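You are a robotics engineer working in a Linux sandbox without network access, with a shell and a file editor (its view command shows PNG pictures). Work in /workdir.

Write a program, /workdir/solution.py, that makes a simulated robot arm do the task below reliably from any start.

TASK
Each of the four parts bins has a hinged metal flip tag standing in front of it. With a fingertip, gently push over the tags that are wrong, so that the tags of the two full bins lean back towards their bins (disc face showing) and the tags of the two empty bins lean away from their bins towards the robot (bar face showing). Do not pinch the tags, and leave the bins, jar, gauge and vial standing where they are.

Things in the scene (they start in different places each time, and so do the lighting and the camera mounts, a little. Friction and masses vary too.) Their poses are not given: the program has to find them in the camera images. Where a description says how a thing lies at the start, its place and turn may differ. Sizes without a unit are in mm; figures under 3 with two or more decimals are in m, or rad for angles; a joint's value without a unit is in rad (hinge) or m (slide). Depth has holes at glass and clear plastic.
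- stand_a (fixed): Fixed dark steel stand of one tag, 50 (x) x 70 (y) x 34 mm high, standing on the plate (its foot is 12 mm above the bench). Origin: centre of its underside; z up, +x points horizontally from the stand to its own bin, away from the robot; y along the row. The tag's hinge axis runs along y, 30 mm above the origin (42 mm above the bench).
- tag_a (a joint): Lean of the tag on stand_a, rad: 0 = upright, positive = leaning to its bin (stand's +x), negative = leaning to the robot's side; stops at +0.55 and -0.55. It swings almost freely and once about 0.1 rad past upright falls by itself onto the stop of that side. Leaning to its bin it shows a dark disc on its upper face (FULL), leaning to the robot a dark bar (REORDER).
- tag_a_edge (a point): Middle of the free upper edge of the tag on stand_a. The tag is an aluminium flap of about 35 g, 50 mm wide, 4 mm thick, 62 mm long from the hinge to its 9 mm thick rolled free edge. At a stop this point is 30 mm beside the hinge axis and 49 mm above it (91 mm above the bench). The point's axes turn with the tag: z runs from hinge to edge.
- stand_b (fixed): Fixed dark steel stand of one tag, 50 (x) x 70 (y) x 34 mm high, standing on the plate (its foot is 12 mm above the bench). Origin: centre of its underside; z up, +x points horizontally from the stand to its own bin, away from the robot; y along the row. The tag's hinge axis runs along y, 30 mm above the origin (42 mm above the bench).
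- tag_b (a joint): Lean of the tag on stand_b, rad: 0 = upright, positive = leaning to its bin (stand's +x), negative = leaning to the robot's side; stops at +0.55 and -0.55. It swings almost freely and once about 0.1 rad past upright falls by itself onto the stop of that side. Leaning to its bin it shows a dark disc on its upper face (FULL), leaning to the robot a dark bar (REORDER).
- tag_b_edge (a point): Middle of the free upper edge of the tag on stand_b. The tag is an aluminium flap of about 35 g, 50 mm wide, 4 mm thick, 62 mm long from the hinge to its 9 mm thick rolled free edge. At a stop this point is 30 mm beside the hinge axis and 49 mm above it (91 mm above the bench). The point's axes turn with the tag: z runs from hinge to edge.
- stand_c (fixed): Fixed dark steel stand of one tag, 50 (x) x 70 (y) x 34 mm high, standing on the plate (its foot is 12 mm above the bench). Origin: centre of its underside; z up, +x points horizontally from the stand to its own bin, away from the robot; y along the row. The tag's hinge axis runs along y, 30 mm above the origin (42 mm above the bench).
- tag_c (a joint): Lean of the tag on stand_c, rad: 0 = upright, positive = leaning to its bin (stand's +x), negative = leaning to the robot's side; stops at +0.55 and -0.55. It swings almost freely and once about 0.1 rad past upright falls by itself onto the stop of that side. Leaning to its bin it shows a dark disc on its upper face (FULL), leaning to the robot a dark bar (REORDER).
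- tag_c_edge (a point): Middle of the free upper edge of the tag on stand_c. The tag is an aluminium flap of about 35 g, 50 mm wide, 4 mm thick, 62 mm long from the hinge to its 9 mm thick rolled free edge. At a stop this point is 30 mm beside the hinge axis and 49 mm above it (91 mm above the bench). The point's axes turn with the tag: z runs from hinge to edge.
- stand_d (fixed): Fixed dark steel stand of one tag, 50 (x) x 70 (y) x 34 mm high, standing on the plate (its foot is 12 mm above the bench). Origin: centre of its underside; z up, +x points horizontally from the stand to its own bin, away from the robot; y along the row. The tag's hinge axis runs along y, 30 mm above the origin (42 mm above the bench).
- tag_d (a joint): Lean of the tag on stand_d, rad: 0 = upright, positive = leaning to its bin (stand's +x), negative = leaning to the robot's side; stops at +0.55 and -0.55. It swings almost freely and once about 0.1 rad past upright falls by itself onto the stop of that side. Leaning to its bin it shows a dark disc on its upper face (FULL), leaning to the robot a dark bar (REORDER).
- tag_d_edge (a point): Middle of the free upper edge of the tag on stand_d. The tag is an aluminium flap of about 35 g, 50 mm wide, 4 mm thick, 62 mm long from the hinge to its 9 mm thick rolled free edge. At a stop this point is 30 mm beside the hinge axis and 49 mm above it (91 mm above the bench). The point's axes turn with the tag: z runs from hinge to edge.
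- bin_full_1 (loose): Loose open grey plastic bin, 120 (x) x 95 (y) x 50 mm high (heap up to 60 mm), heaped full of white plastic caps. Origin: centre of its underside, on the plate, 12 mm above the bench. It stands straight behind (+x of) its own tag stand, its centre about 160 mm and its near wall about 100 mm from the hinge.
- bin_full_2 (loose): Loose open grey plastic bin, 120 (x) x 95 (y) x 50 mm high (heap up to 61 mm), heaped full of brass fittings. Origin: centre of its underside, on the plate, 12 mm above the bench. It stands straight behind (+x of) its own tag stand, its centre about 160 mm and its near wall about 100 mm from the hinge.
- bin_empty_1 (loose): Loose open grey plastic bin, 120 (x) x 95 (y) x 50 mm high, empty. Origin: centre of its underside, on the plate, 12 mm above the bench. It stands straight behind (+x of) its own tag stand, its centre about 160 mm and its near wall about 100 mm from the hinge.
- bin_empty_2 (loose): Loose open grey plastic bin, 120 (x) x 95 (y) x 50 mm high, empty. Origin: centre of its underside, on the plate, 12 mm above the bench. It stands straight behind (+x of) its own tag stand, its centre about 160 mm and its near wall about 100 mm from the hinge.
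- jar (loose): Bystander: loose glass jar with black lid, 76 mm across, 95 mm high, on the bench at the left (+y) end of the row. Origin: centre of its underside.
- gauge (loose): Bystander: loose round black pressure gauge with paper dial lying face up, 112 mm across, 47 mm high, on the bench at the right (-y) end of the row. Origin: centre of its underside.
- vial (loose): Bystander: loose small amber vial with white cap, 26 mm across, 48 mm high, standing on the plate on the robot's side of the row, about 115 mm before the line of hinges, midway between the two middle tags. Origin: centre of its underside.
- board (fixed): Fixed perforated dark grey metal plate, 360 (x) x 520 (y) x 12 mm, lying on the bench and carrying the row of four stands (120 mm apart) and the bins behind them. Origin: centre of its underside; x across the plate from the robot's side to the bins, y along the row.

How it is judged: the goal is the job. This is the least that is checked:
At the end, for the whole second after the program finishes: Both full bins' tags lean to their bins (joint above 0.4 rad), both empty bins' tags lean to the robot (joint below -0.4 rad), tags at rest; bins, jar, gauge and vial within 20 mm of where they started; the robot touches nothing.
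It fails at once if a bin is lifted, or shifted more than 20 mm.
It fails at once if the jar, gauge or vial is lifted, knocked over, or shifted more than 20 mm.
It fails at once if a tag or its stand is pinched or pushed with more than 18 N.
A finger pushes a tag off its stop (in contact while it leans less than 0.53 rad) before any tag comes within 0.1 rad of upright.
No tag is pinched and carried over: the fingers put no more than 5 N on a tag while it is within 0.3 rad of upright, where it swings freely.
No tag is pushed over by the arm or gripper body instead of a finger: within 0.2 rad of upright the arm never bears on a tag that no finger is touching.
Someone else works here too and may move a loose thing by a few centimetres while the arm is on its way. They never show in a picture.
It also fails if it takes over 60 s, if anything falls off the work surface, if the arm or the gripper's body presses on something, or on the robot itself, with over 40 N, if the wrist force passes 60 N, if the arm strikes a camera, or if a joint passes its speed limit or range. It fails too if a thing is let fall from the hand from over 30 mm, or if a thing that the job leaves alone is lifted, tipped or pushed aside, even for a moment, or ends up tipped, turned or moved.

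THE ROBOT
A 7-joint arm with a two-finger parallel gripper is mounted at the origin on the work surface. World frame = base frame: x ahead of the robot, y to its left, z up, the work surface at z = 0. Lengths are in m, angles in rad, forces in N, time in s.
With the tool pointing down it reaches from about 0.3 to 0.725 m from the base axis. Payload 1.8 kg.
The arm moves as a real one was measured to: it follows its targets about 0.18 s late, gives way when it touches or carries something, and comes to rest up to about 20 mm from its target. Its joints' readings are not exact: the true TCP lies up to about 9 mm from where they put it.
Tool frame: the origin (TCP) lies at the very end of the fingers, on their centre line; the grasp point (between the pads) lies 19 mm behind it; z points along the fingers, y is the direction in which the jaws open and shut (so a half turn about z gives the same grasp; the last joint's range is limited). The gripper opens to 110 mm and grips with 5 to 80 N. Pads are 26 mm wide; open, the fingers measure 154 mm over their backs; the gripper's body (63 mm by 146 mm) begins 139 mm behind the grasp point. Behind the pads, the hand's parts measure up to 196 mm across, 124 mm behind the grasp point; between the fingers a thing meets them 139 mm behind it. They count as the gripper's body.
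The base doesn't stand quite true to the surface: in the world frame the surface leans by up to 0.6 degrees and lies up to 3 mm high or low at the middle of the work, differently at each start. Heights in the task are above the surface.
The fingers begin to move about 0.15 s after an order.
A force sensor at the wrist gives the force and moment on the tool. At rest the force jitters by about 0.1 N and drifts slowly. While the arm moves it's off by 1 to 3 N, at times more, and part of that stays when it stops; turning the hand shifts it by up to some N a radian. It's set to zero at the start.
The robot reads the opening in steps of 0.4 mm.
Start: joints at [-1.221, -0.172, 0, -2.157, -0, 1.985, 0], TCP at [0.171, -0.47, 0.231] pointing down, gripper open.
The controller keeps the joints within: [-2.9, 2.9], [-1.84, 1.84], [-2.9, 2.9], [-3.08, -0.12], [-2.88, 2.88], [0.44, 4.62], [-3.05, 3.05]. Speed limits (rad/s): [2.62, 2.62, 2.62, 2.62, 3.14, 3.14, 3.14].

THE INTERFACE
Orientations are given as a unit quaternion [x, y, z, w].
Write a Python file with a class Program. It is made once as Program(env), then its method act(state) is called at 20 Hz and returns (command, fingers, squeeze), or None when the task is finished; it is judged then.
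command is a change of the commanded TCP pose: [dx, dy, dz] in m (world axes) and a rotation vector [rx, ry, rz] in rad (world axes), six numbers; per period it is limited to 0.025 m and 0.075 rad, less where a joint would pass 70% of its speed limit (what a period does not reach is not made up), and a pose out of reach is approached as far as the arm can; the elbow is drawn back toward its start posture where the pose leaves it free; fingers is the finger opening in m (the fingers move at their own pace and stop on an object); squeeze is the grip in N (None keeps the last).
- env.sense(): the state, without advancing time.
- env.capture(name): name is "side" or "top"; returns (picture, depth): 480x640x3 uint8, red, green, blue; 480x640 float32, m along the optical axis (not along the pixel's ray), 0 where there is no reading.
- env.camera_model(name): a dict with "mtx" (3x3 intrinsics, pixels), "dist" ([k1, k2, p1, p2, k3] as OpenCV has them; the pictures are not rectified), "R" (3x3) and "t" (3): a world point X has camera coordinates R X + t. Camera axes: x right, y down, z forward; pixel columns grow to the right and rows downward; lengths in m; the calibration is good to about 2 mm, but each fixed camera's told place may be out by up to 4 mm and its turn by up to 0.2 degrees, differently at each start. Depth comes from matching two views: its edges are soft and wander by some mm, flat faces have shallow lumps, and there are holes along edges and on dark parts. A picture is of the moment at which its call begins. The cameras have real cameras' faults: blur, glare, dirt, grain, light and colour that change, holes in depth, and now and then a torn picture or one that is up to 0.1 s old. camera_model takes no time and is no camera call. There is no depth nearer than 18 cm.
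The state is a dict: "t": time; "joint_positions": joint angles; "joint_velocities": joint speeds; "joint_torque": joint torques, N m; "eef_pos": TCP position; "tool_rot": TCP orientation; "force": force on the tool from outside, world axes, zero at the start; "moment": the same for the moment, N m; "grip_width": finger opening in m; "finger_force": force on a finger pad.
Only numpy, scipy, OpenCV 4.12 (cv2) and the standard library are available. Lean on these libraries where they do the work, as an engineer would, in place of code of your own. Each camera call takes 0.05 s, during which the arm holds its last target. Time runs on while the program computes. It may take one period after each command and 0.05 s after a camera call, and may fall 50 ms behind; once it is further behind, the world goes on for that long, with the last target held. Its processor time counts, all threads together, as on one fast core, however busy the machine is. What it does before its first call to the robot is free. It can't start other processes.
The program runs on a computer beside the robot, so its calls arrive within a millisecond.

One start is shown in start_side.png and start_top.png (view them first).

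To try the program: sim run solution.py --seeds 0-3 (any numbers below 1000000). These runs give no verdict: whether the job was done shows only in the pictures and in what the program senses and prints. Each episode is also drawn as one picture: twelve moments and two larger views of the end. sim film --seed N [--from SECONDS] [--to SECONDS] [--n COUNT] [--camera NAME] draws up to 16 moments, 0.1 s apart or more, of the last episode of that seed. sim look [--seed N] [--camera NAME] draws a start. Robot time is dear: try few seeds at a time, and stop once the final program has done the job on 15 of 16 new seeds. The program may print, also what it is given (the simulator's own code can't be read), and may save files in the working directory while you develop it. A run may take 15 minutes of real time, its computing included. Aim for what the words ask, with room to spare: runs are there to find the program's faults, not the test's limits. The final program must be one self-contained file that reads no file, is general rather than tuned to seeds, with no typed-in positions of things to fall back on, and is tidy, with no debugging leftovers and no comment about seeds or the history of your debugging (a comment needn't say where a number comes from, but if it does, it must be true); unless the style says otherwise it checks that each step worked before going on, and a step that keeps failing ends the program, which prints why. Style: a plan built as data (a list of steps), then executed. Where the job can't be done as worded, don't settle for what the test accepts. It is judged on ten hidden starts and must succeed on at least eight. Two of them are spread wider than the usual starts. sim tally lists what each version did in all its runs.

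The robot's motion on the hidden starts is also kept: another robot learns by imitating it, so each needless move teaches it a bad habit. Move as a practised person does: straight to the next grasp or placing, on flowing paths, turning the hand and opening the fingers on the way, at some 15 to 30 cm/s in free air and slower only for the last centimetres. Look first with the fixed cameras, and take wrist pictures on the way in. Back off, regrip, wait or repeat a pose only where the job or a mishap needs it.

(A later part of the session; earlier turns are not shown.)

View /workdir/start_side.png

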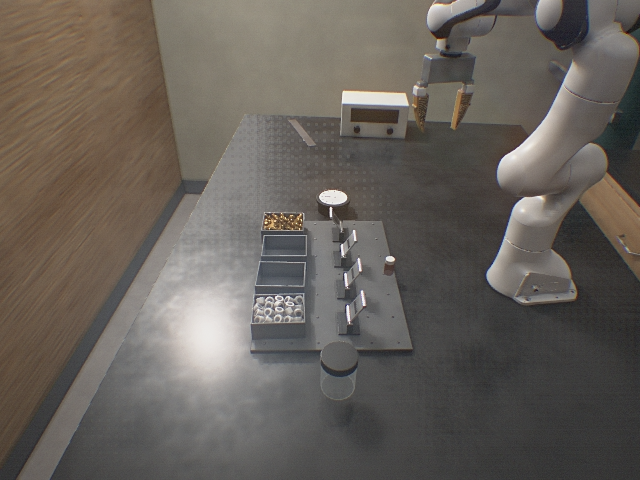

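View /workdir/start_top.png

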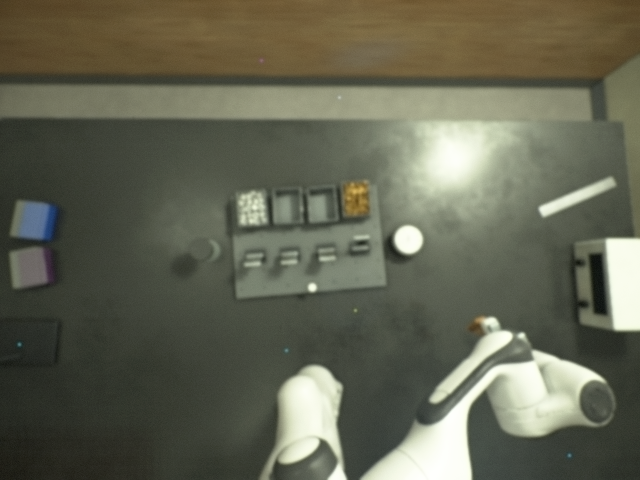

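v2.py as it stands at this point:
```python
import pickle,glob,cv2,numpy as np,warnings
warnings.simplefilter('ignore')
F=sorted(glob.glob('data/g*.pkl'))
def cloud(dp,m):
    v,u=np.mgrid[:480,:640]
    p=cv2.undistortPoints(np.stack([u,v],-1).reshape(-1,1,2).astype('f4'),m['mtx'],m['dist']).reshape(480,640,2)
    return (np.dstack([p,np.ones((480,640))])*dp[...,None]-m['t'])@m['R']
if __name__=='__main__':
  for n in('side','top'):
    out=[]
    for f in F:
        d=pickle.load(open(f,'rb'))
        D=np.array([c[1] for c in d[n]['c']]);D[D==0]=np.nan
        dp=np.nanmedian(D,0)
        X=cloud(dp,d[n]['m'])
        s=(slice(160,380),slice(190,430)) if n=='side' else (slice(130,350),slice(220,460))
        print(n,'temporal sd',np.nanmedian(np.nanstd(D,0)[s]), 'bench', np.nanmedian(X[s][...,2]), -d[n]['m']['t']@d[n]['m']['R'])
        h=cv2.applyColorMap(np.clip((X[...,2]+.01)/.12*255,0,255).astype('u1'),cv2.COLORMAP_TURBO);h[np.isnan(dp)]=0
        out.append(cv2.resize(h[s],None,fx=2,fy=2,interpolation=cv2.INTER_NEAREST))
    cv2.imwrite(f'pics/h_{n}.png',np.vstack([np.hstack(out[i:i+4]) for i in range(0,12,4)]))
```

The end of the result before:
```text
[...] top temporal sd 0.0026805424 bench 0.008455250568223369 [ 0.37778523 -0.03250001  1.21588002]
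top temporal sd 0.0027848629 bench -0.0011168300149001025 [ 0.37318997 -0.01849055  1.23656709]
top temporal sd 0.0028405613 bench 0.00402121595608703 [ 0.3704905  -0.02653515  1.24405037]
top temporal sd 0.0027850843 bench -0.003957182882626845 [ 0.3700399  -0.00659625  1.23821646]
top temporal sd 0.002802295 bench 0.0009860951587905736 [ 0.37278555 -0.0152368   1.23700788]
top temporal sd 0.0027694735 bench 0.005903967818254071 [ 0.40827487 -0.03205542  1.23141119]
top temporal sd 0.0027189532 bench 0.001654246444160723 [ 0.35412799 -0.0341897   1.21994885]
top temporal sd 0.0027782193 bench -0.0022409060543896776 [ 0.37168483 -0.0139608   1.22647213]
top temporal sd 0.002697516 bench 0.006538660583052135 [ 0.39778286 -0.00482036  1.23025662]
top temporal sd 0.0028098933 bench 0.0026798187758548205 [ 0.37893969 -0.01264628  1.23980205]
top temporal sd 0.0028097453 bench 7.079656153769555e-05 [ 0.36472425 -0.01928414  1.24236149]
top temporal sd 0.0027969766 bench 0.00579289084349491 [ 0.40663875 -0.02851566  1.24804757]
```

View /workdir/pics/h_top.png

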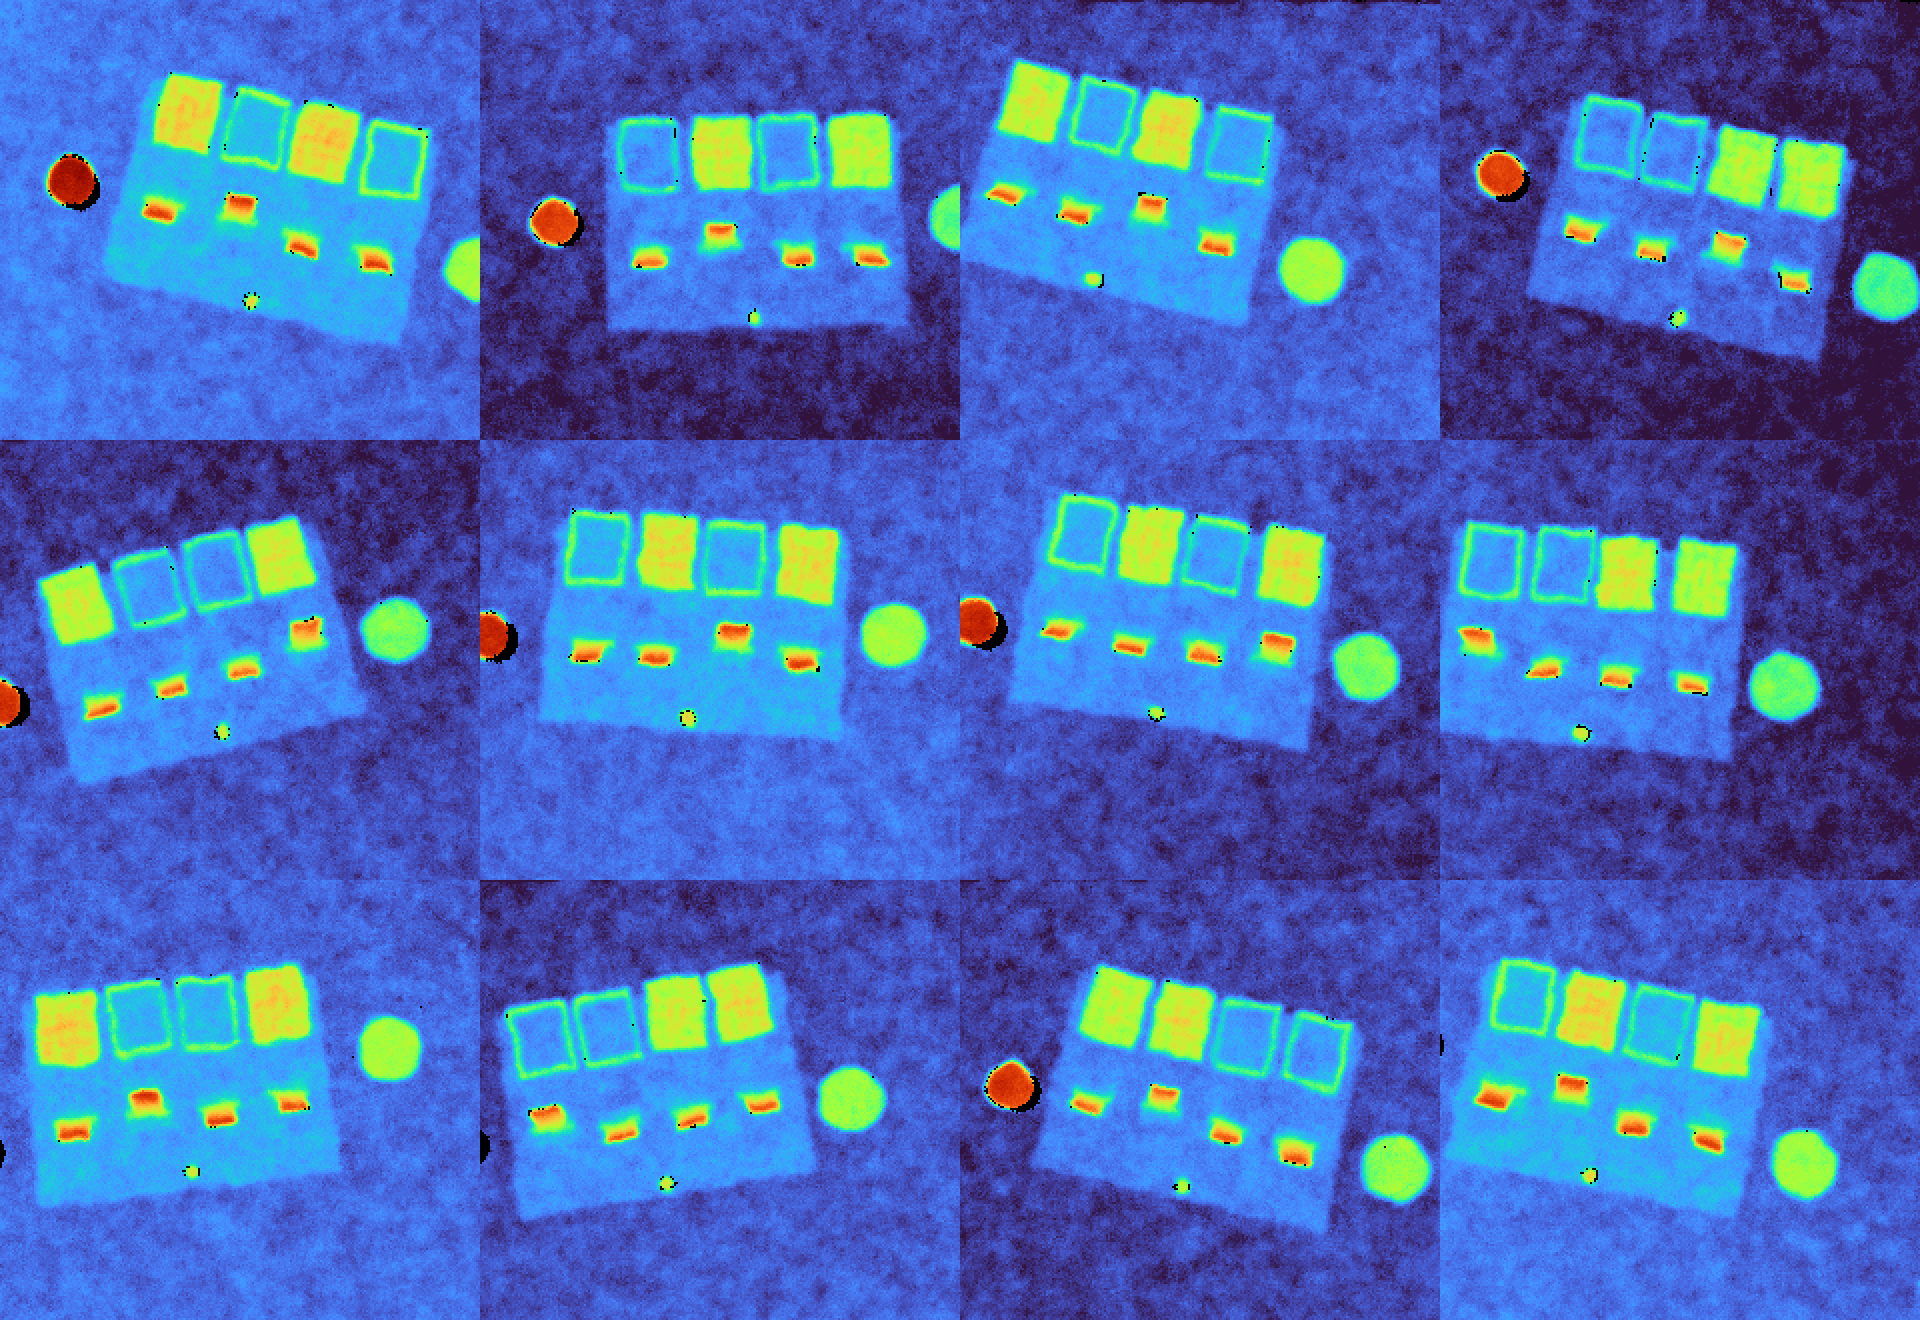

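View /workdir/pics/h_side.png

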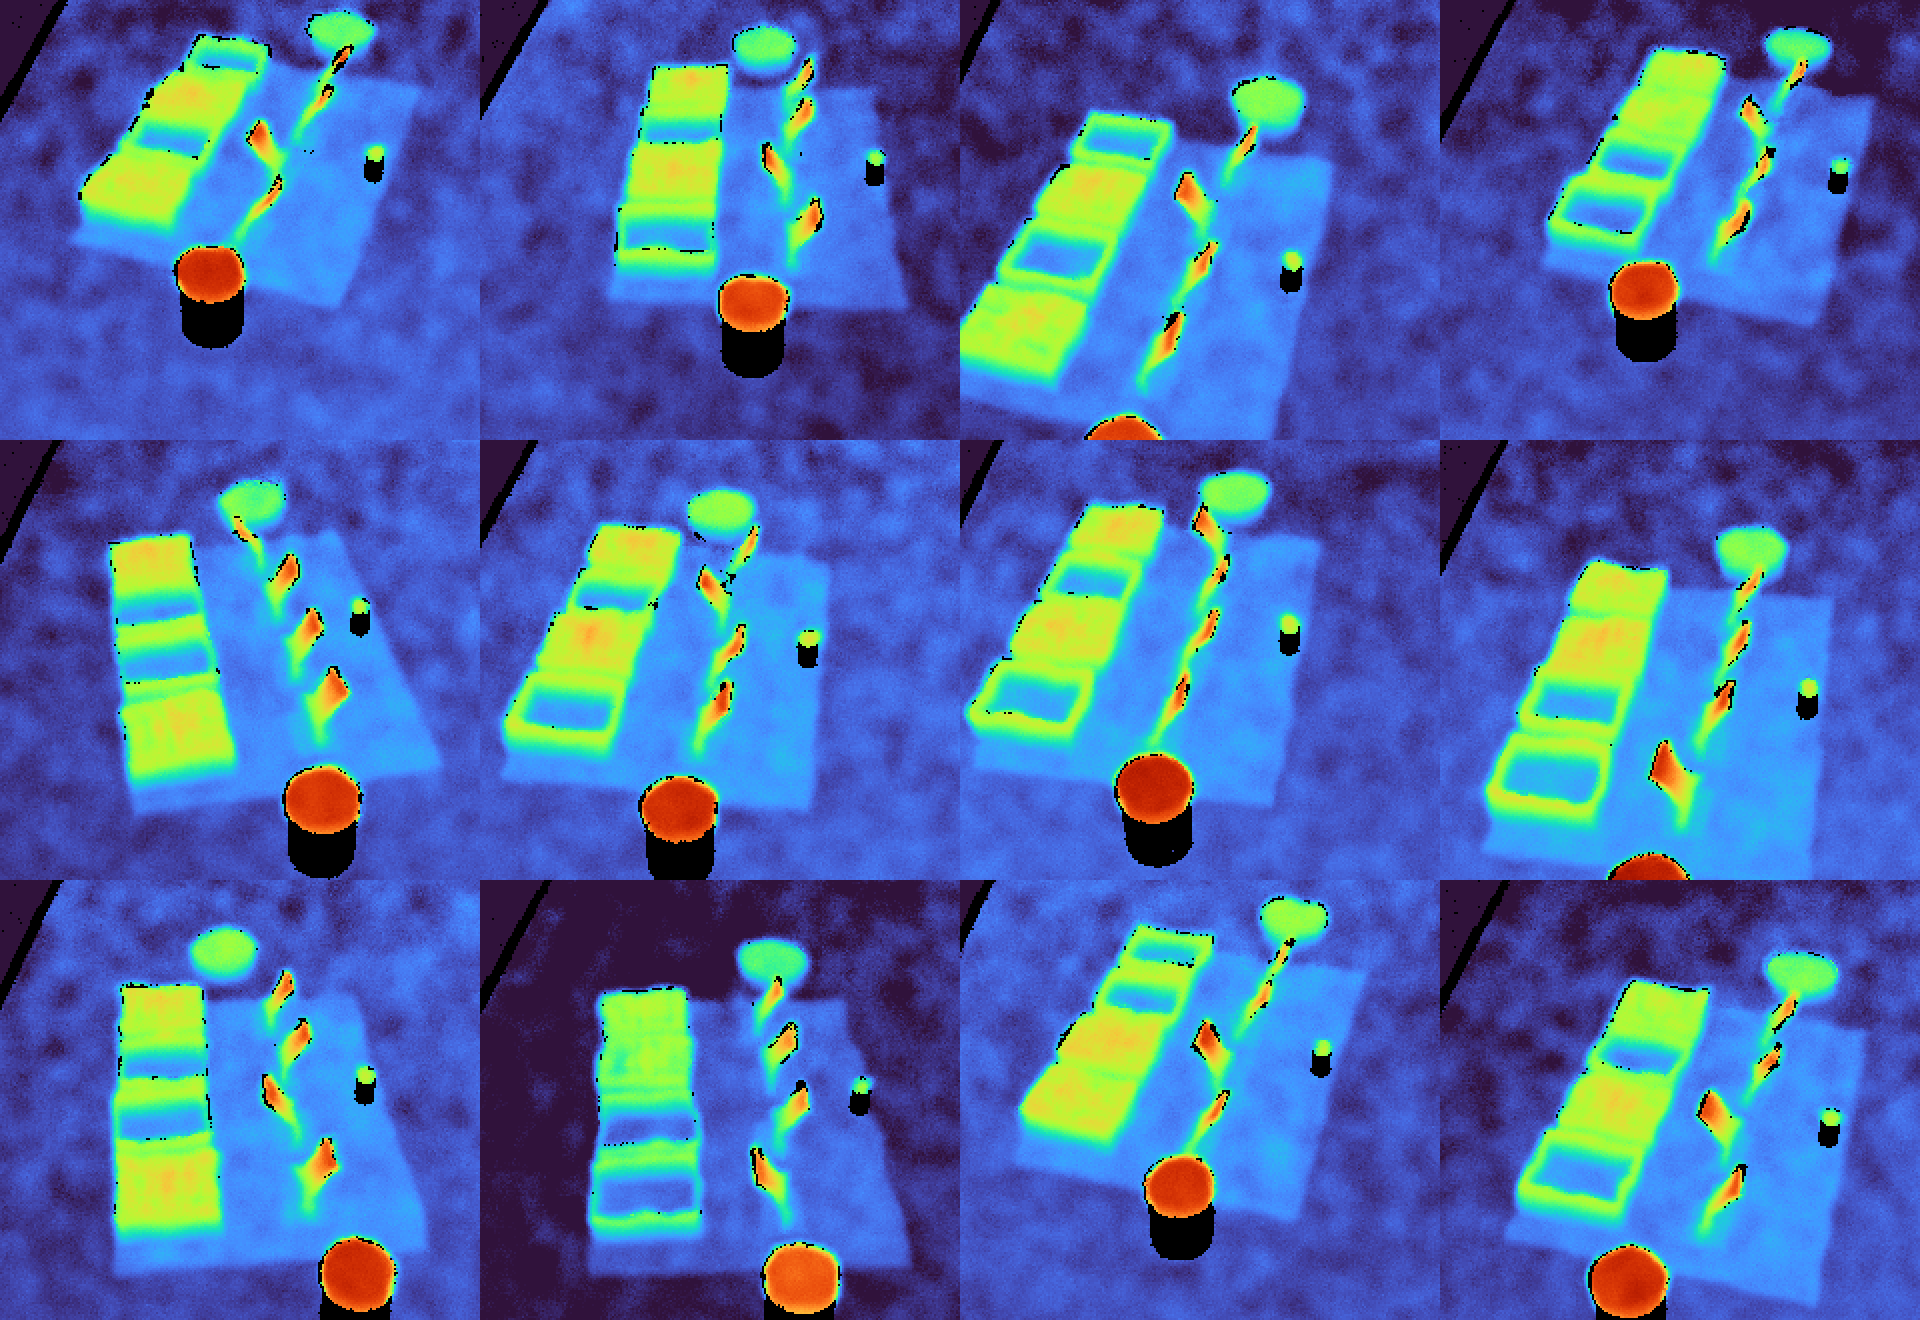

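```bash
cd /workdir; cat > per.py <<'E'
import numpy as np, cv2, pickle, glob, time, warnings
from scipy import ndimage, optimize
warnings.simplefilter('ignore')
from v2 import cloud
CELL=.004
def bench(P):
    Q=P[(abs(P[:,2])<.03)][::7]
    A=np.c_[Q[:,:2],np.ones(len(Q))]
    c=np.array([0,0,np.median(Q[:,2])])
    for tol in(.012,.008,.006,.005,.005):
        k=abs(Q[:,2]-A@c)<tol
        c=np.linalg.lstsq(A[k],Q[k,2],rcond=None)[0]
    return c
def pts(d,n):
    D=np.array([c[1] for c in d[n]['c'][:3]]);D[D==0]=np.nan
    P=cloud(np.nanmedian(D,0),d[n]['m']).reshape(-1,3)
    P=P[(P[:,0]>.15)&(P[:,0]<.95)&(abs(P[:,1])<.6)]
    c=bench(P); P[:,2]-=P[:,:2]@c[:2]+c[2]
    return P,c
YS=(np.arange(4)-1.5)*.12
def templ(yaw):
    g=np.arange(-85,86)*CELL
    X,Y=np.meshgrid(g,g,indexing='ij')
    x=X*np.cos(yaw)+Y*np.sin(yaw)+.05;y=-X*np.sin(yaw)+Y*np.cos(yaw)
    dy=np.min(abs(y[...,None]-YS),-1)
    T=np.full(x.shape,.012)
    T[(abs(x)<.033)&(dy<.025)]=.05
    T[(abs(x-.16)<.06)&(dy<.0475)]=.045
    M=(x>-.09)&(x<.24)&(abs(y)<.26)
    T=(T-T[M].mean())*M
    return T.astype('f4')
def find(P):
    P=P[P[:,2]<.12]
    b=[np.arange(.15,.951,CELL),np.arange(-.6,.601,CELL)]
    N=np.histogram2d(P[:,0],P[:,1],b)[0];S=np.histogram2d(P[:,0],P[:,1],b,weights=P[:,2])[0]
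    H=(cv2.GaussianBlur(S,(0,0),1)/(cv2.GaussianBlur(N,(0,0),1)+1e-3)).astype('f4')
    best=[]
    for yaw in np.radians(np.arange(-45,46,2)):
        r=cv2.filter2D(H,-1,templ(yaw),borderType=cv2.BORDER_CONSTANT)
        i,j=np.unravel_index(r.argmax(),r.shape)
        best.append((r.max(),b[0][i]+CELL/2-.05*np.cos(yaw),b[1][j]+CELL/2-.05*np.sin(yaw),yaw))
    return max(best)
def loc(P,p):
    c,s=np.cos(p[2]),np.sin(p[2]);Q=P-[p[0],p[1],0]
    return np.c_[Q[:,0]*c+Q[:,1]*s,-Q[:,0]*s+Q[:,1]*c,Q[:,2]]
if __name__=='__main__':
  rows=[]
  np.set_printoptions(precision=1,suppress=True,linewidth=200)
  for f in sorted(glob.glob('data/g*.pkl')):
    d=pickle.load(open(f,'rb'))
    P={};C={}
    for n in('top','side'):P[n],C[n]=pts(d,n)
    r=find(P['top']);p=np.array(r[1:])
    print(np.round(r,3).tolist(),[(np.r_[C[n][:2],C[n]@[p[0],p[1],1]]*1000) for n in C])
    ims=[]
    for n in P:
        L=loc(P[n],p);o=[]
        for y in YS:
            Q=L[(abs(L[:,0])<.06)&(abs(L[:,1]-y)<.05)&(L[:,2]>.02)&(L[:,2]<.12)]-[0,y,0]
            E=Q[Q[:,2]>.072];m=E.mean(0);s=np.sign(m[0])
            o.append([m[0]-s*np.tan(.55)*(m[2]-.042),m[1],len(E)/1000*s])
            im=np.zeros((220,240,3),'u1')
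            for q in Q: cv2.circle(im,(int(120+q[0]*2000),int(240-q[2]*2000)),1,(255,255,255) if n=='top' else (0,255,255),-1)
            cv2.line(im,(120,156),(int(120+s*60),58),(0,0,255));ims.append(im)
        print('  ',n,*(np.array(o).T*1000))
    rows.append(np.hstack(ims))
  cv2.imwrite('pics/prof.png',np.vstack(rows[:6]))
E
python3 per.py
```

View /workdir/pics/prof.png

```text
[1.884, 0.503, -0.131, -0.227] [array([-0.2,  6.6,  5.9]), array([-3.7,  7.2, -0.8])]
   top [-1.9 -5.2 -0.3 -0.9] [ 5.1  2.6 -4.7  2.7] [-63. -53.  66. -63.]
   side [ -9.9 -12.9  -2.4  -8.3] [-10.7 -20.4  -6.5 -14.1] [-20. -18.  78. -28.]
[1.82, 0.454, -0.119, 0.017] [array([ 9.6,  0.5, -4. ]), array([ 9.7, -0.8, -3.5])]
   top [ 1.8  0.1 -2.6 -6.9] [-2.7 -4.6  4.6  2.6] [-71. -64.  62. -56.]
   side [-5.  -1.1 -2.2 -9.8] [-17.  -11.3  -1.5  -2. ] [-18. -49.  49. -75.]
[1.831, 0.531, 0.084, -0.192] [array([-7.2, -2.5,  1.5]), array([-7.4,  0.8, -2.8])]
   top [-4.9 -0.  -0.9  9.8] [ 0.7 -2.1 -1.3  2.6] [-57.  46. -57. -49.]
   side [-0.6  6.5  2.9 10.7] [-15.2  -2.5  -4.8   0.1] [-26. 107. -60. -91.]
[1.891, 0.471, -0.1, -0.192] [array([ 4. ,  6.9, -6.7]), array([ 5.8,  7.2, -4.6])]
   top [-2.  -3.6 -3.2  5.7] [-0.3 -1.7  4.4  6.5] [-50.  67. -51. -61.]
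   side [-0.3  1.1 -2.8  2.4] [-15.    2.3  -2.5  -0.8] [-10.  37. -24. -62.]
[1.89, 0.5, -0.011, 0.262] [array([-9.8,  3.1, -1.2]), array([-9.8, -1.1, -0.1])]
   top [-8.5 -3.4  0.5  0.7] [1.7 3.9 3.  3.9] [ 83. -45. -54. -56.]
   side [-4.4 -1.7 -3.   0.1] [-8.9 -9.4 -4.9 -3.9] [  18.  -84.  -78. -114.]
[1.812, 0.538, -0.043, -0.052] [array([-6.2, -1.7,  3.7]), array([-4. ,  0.6,  2.1])]
   top [ 6.5  4.4 -1.4 -4. ] [ 9.5  1.4  5.7 -1. ] [-64.  79. -59. -45.]
   side [ 1.2  5.9 -3.8  1.5] [-10.1  -0.4   6.4  -0.2] [-12.  49. -35. -75.]
[1.843, 0.546, -0.004, -0.122] [array([7. , 7.1, 0.1]), array([5.1, 6.7, 0.9])]
   top [-8.  -2.7 -5.5  0.9] [ 1.8 -2.2 -0.7  1.2] [ 81. -61. -48. -45.]
   side [ 1.2  0.  -5.8  6.3] [ -1.6  -8.8 -12.2  -2.3] [ 59. -21. -49. -62.]
[1.821, 0.502, 0.084, -0.122] [array([-0.4,  9. , -2.3]), array([-0.5,  9.7,  2.3])]
   top [-0.6 -3.  -3.6 -2.9] [-3.9  1.2 -2.1 -3.4] [-41. -52. -54.  69.]
   side [-3.  -5.5 -0.7 -3.8] [-7.4  1.4 -2.  -1.1] [-20. -34. -57. 176.]
[1.871, 0.495, 0.006, 0.157] [array([-3.7, -0.5,  4.8]), array([-5.4, -3.2,  0.1])]
   top [ 3.3 -3.3 -1.3  5.3] [ 3.1  3.8 -0.4  3.2] [-43. -47.  72. -68.]
   side [ 0.1 -9.  -0.   0. ] [-6.4 -4.5 -9.1 -3. ] [ -39.  -55.   67. -113.]
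[1.789, 0.502, 0.036, 0.122] [array([-6.7, -3.6,  0.2]), array([-9.3,  0.2, -8. ])]
   top [  2.1  -3.5 -11.3  -3.2] [ 1.1 -1.2  0.9 -2.1] [-54. -47. -44.  61.]
   side [ -0.1  -6.5 -13.8  -8.6] [-6.1 -8.3 -1.8  3.9] [-38. -71. -60. 107.]
[1.913, 0.48, -0.049, -0.262] [array([ 1. , -4.1, -1.8]), array([ 3.4, -2.9,  1.2])]
   top [ 1.4  5.5  1.2 -4.9] [ 1.1  2.8 -0.6 -1.3] [-71. -60.  58. -53.]
Traceback (most recent call last):
  File "/workdir/per.py", line 64, in <module>
    cv2.line(im,(120,156),(int(120+s*60),58),(0,0,255));ims.append(im)
                           ~~~^^^^^^^^^^
ValueError: cannot convert float NaN to integer
```

```text
The path /workdir/pics/prof.png does not exist. Please provide a valid path.
```

```bash
cd /workdir; sed -i 's/s=np.sign(m\[0\])/s=1 if m[0]>0 else -1/' per.py; python3 per.py | tail -6
cat > v3.py <<'E'
from per import *
rows=[]
for f in sorted(glob.glob('data/g*.pkl'))[:12]:
    d=pickle.load(open(f,'rb'));P,c=pts(d,'top');p=find(P)[1:]
    ims=[]
    for n in('top','side'):
      im=np.mean([x[0] for x in d[n]['c']],0)[:,:,::-1].astype('u1');m=d[n]['m']
      x,y=np.meshgrid(np.arange(-.075,.075,.001),np.arange(-.24,.24,.001),indexing='ij')
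      W=np.stack([p[0]+x*np.cos(p[2])-y*np.sin(p[2]),p[1]+x*np.sin(p[2])+y*np.cos(p[2]),x*0+(.091 if n=='top' else .012)+c@[p[0],p[1],1]],-1)
      uv=cv2.projectPoints(W.reshape(-1,3),cv2.Rodrigues(m['R'])[0],m['t'],m['mtx'],m['dist'])[0].reshape(*x.shape,2).astype('f4')
      o=cv2.normalize(cv2.remap(im,uv,None,cv2.INTER_CUBIC),None,0,255,cv2.NORM_MINMAX)
      for r in ((45,105) if n=='top' else (50,100)): o[r,::3]=(0,0,255)
      ims.append(o)
    rows.append(np.hstack(ims))
cv2.imwrite('pics/rect.png',np.hstack([np.vstack(rows[:6]),np.vstack(rows[6:])]))
E
python3 v3.py
```

View /workdir/pics/prof.png

View /workdir/pics/rect.png

```text
[1.913, 0.48, -0.049, -0.262] [array([ 1. , -4.1, -1.8]), array([ 3.4, -2.9,  1.2])]
   top [ 1.4  5.5  1.2 -4.9] [ 1.1  2.8 -0.6 -1.3] [-71. -60.  58. -53.]
   side [nan 9.  4.2 3.5] [ nan -9.6  0.1 -2. ] [ -0. -12. 103. -39.]
[1.904, 0.475, 0.044, -0.192] [array([-7.3,  6.5,  4.8]), array([-8.9,  5.2, -0.5])]
   top [ 5.   0.4  4.4 -4.7] [-3.1  0.1 -2.5 -1.3] [-59. -59.  57. -70.]
   side [-0.9 -2.1  0.3 -7.5] [-16.1   1.2   4.5   2. ] [-30. -35. 105. -61.]
```

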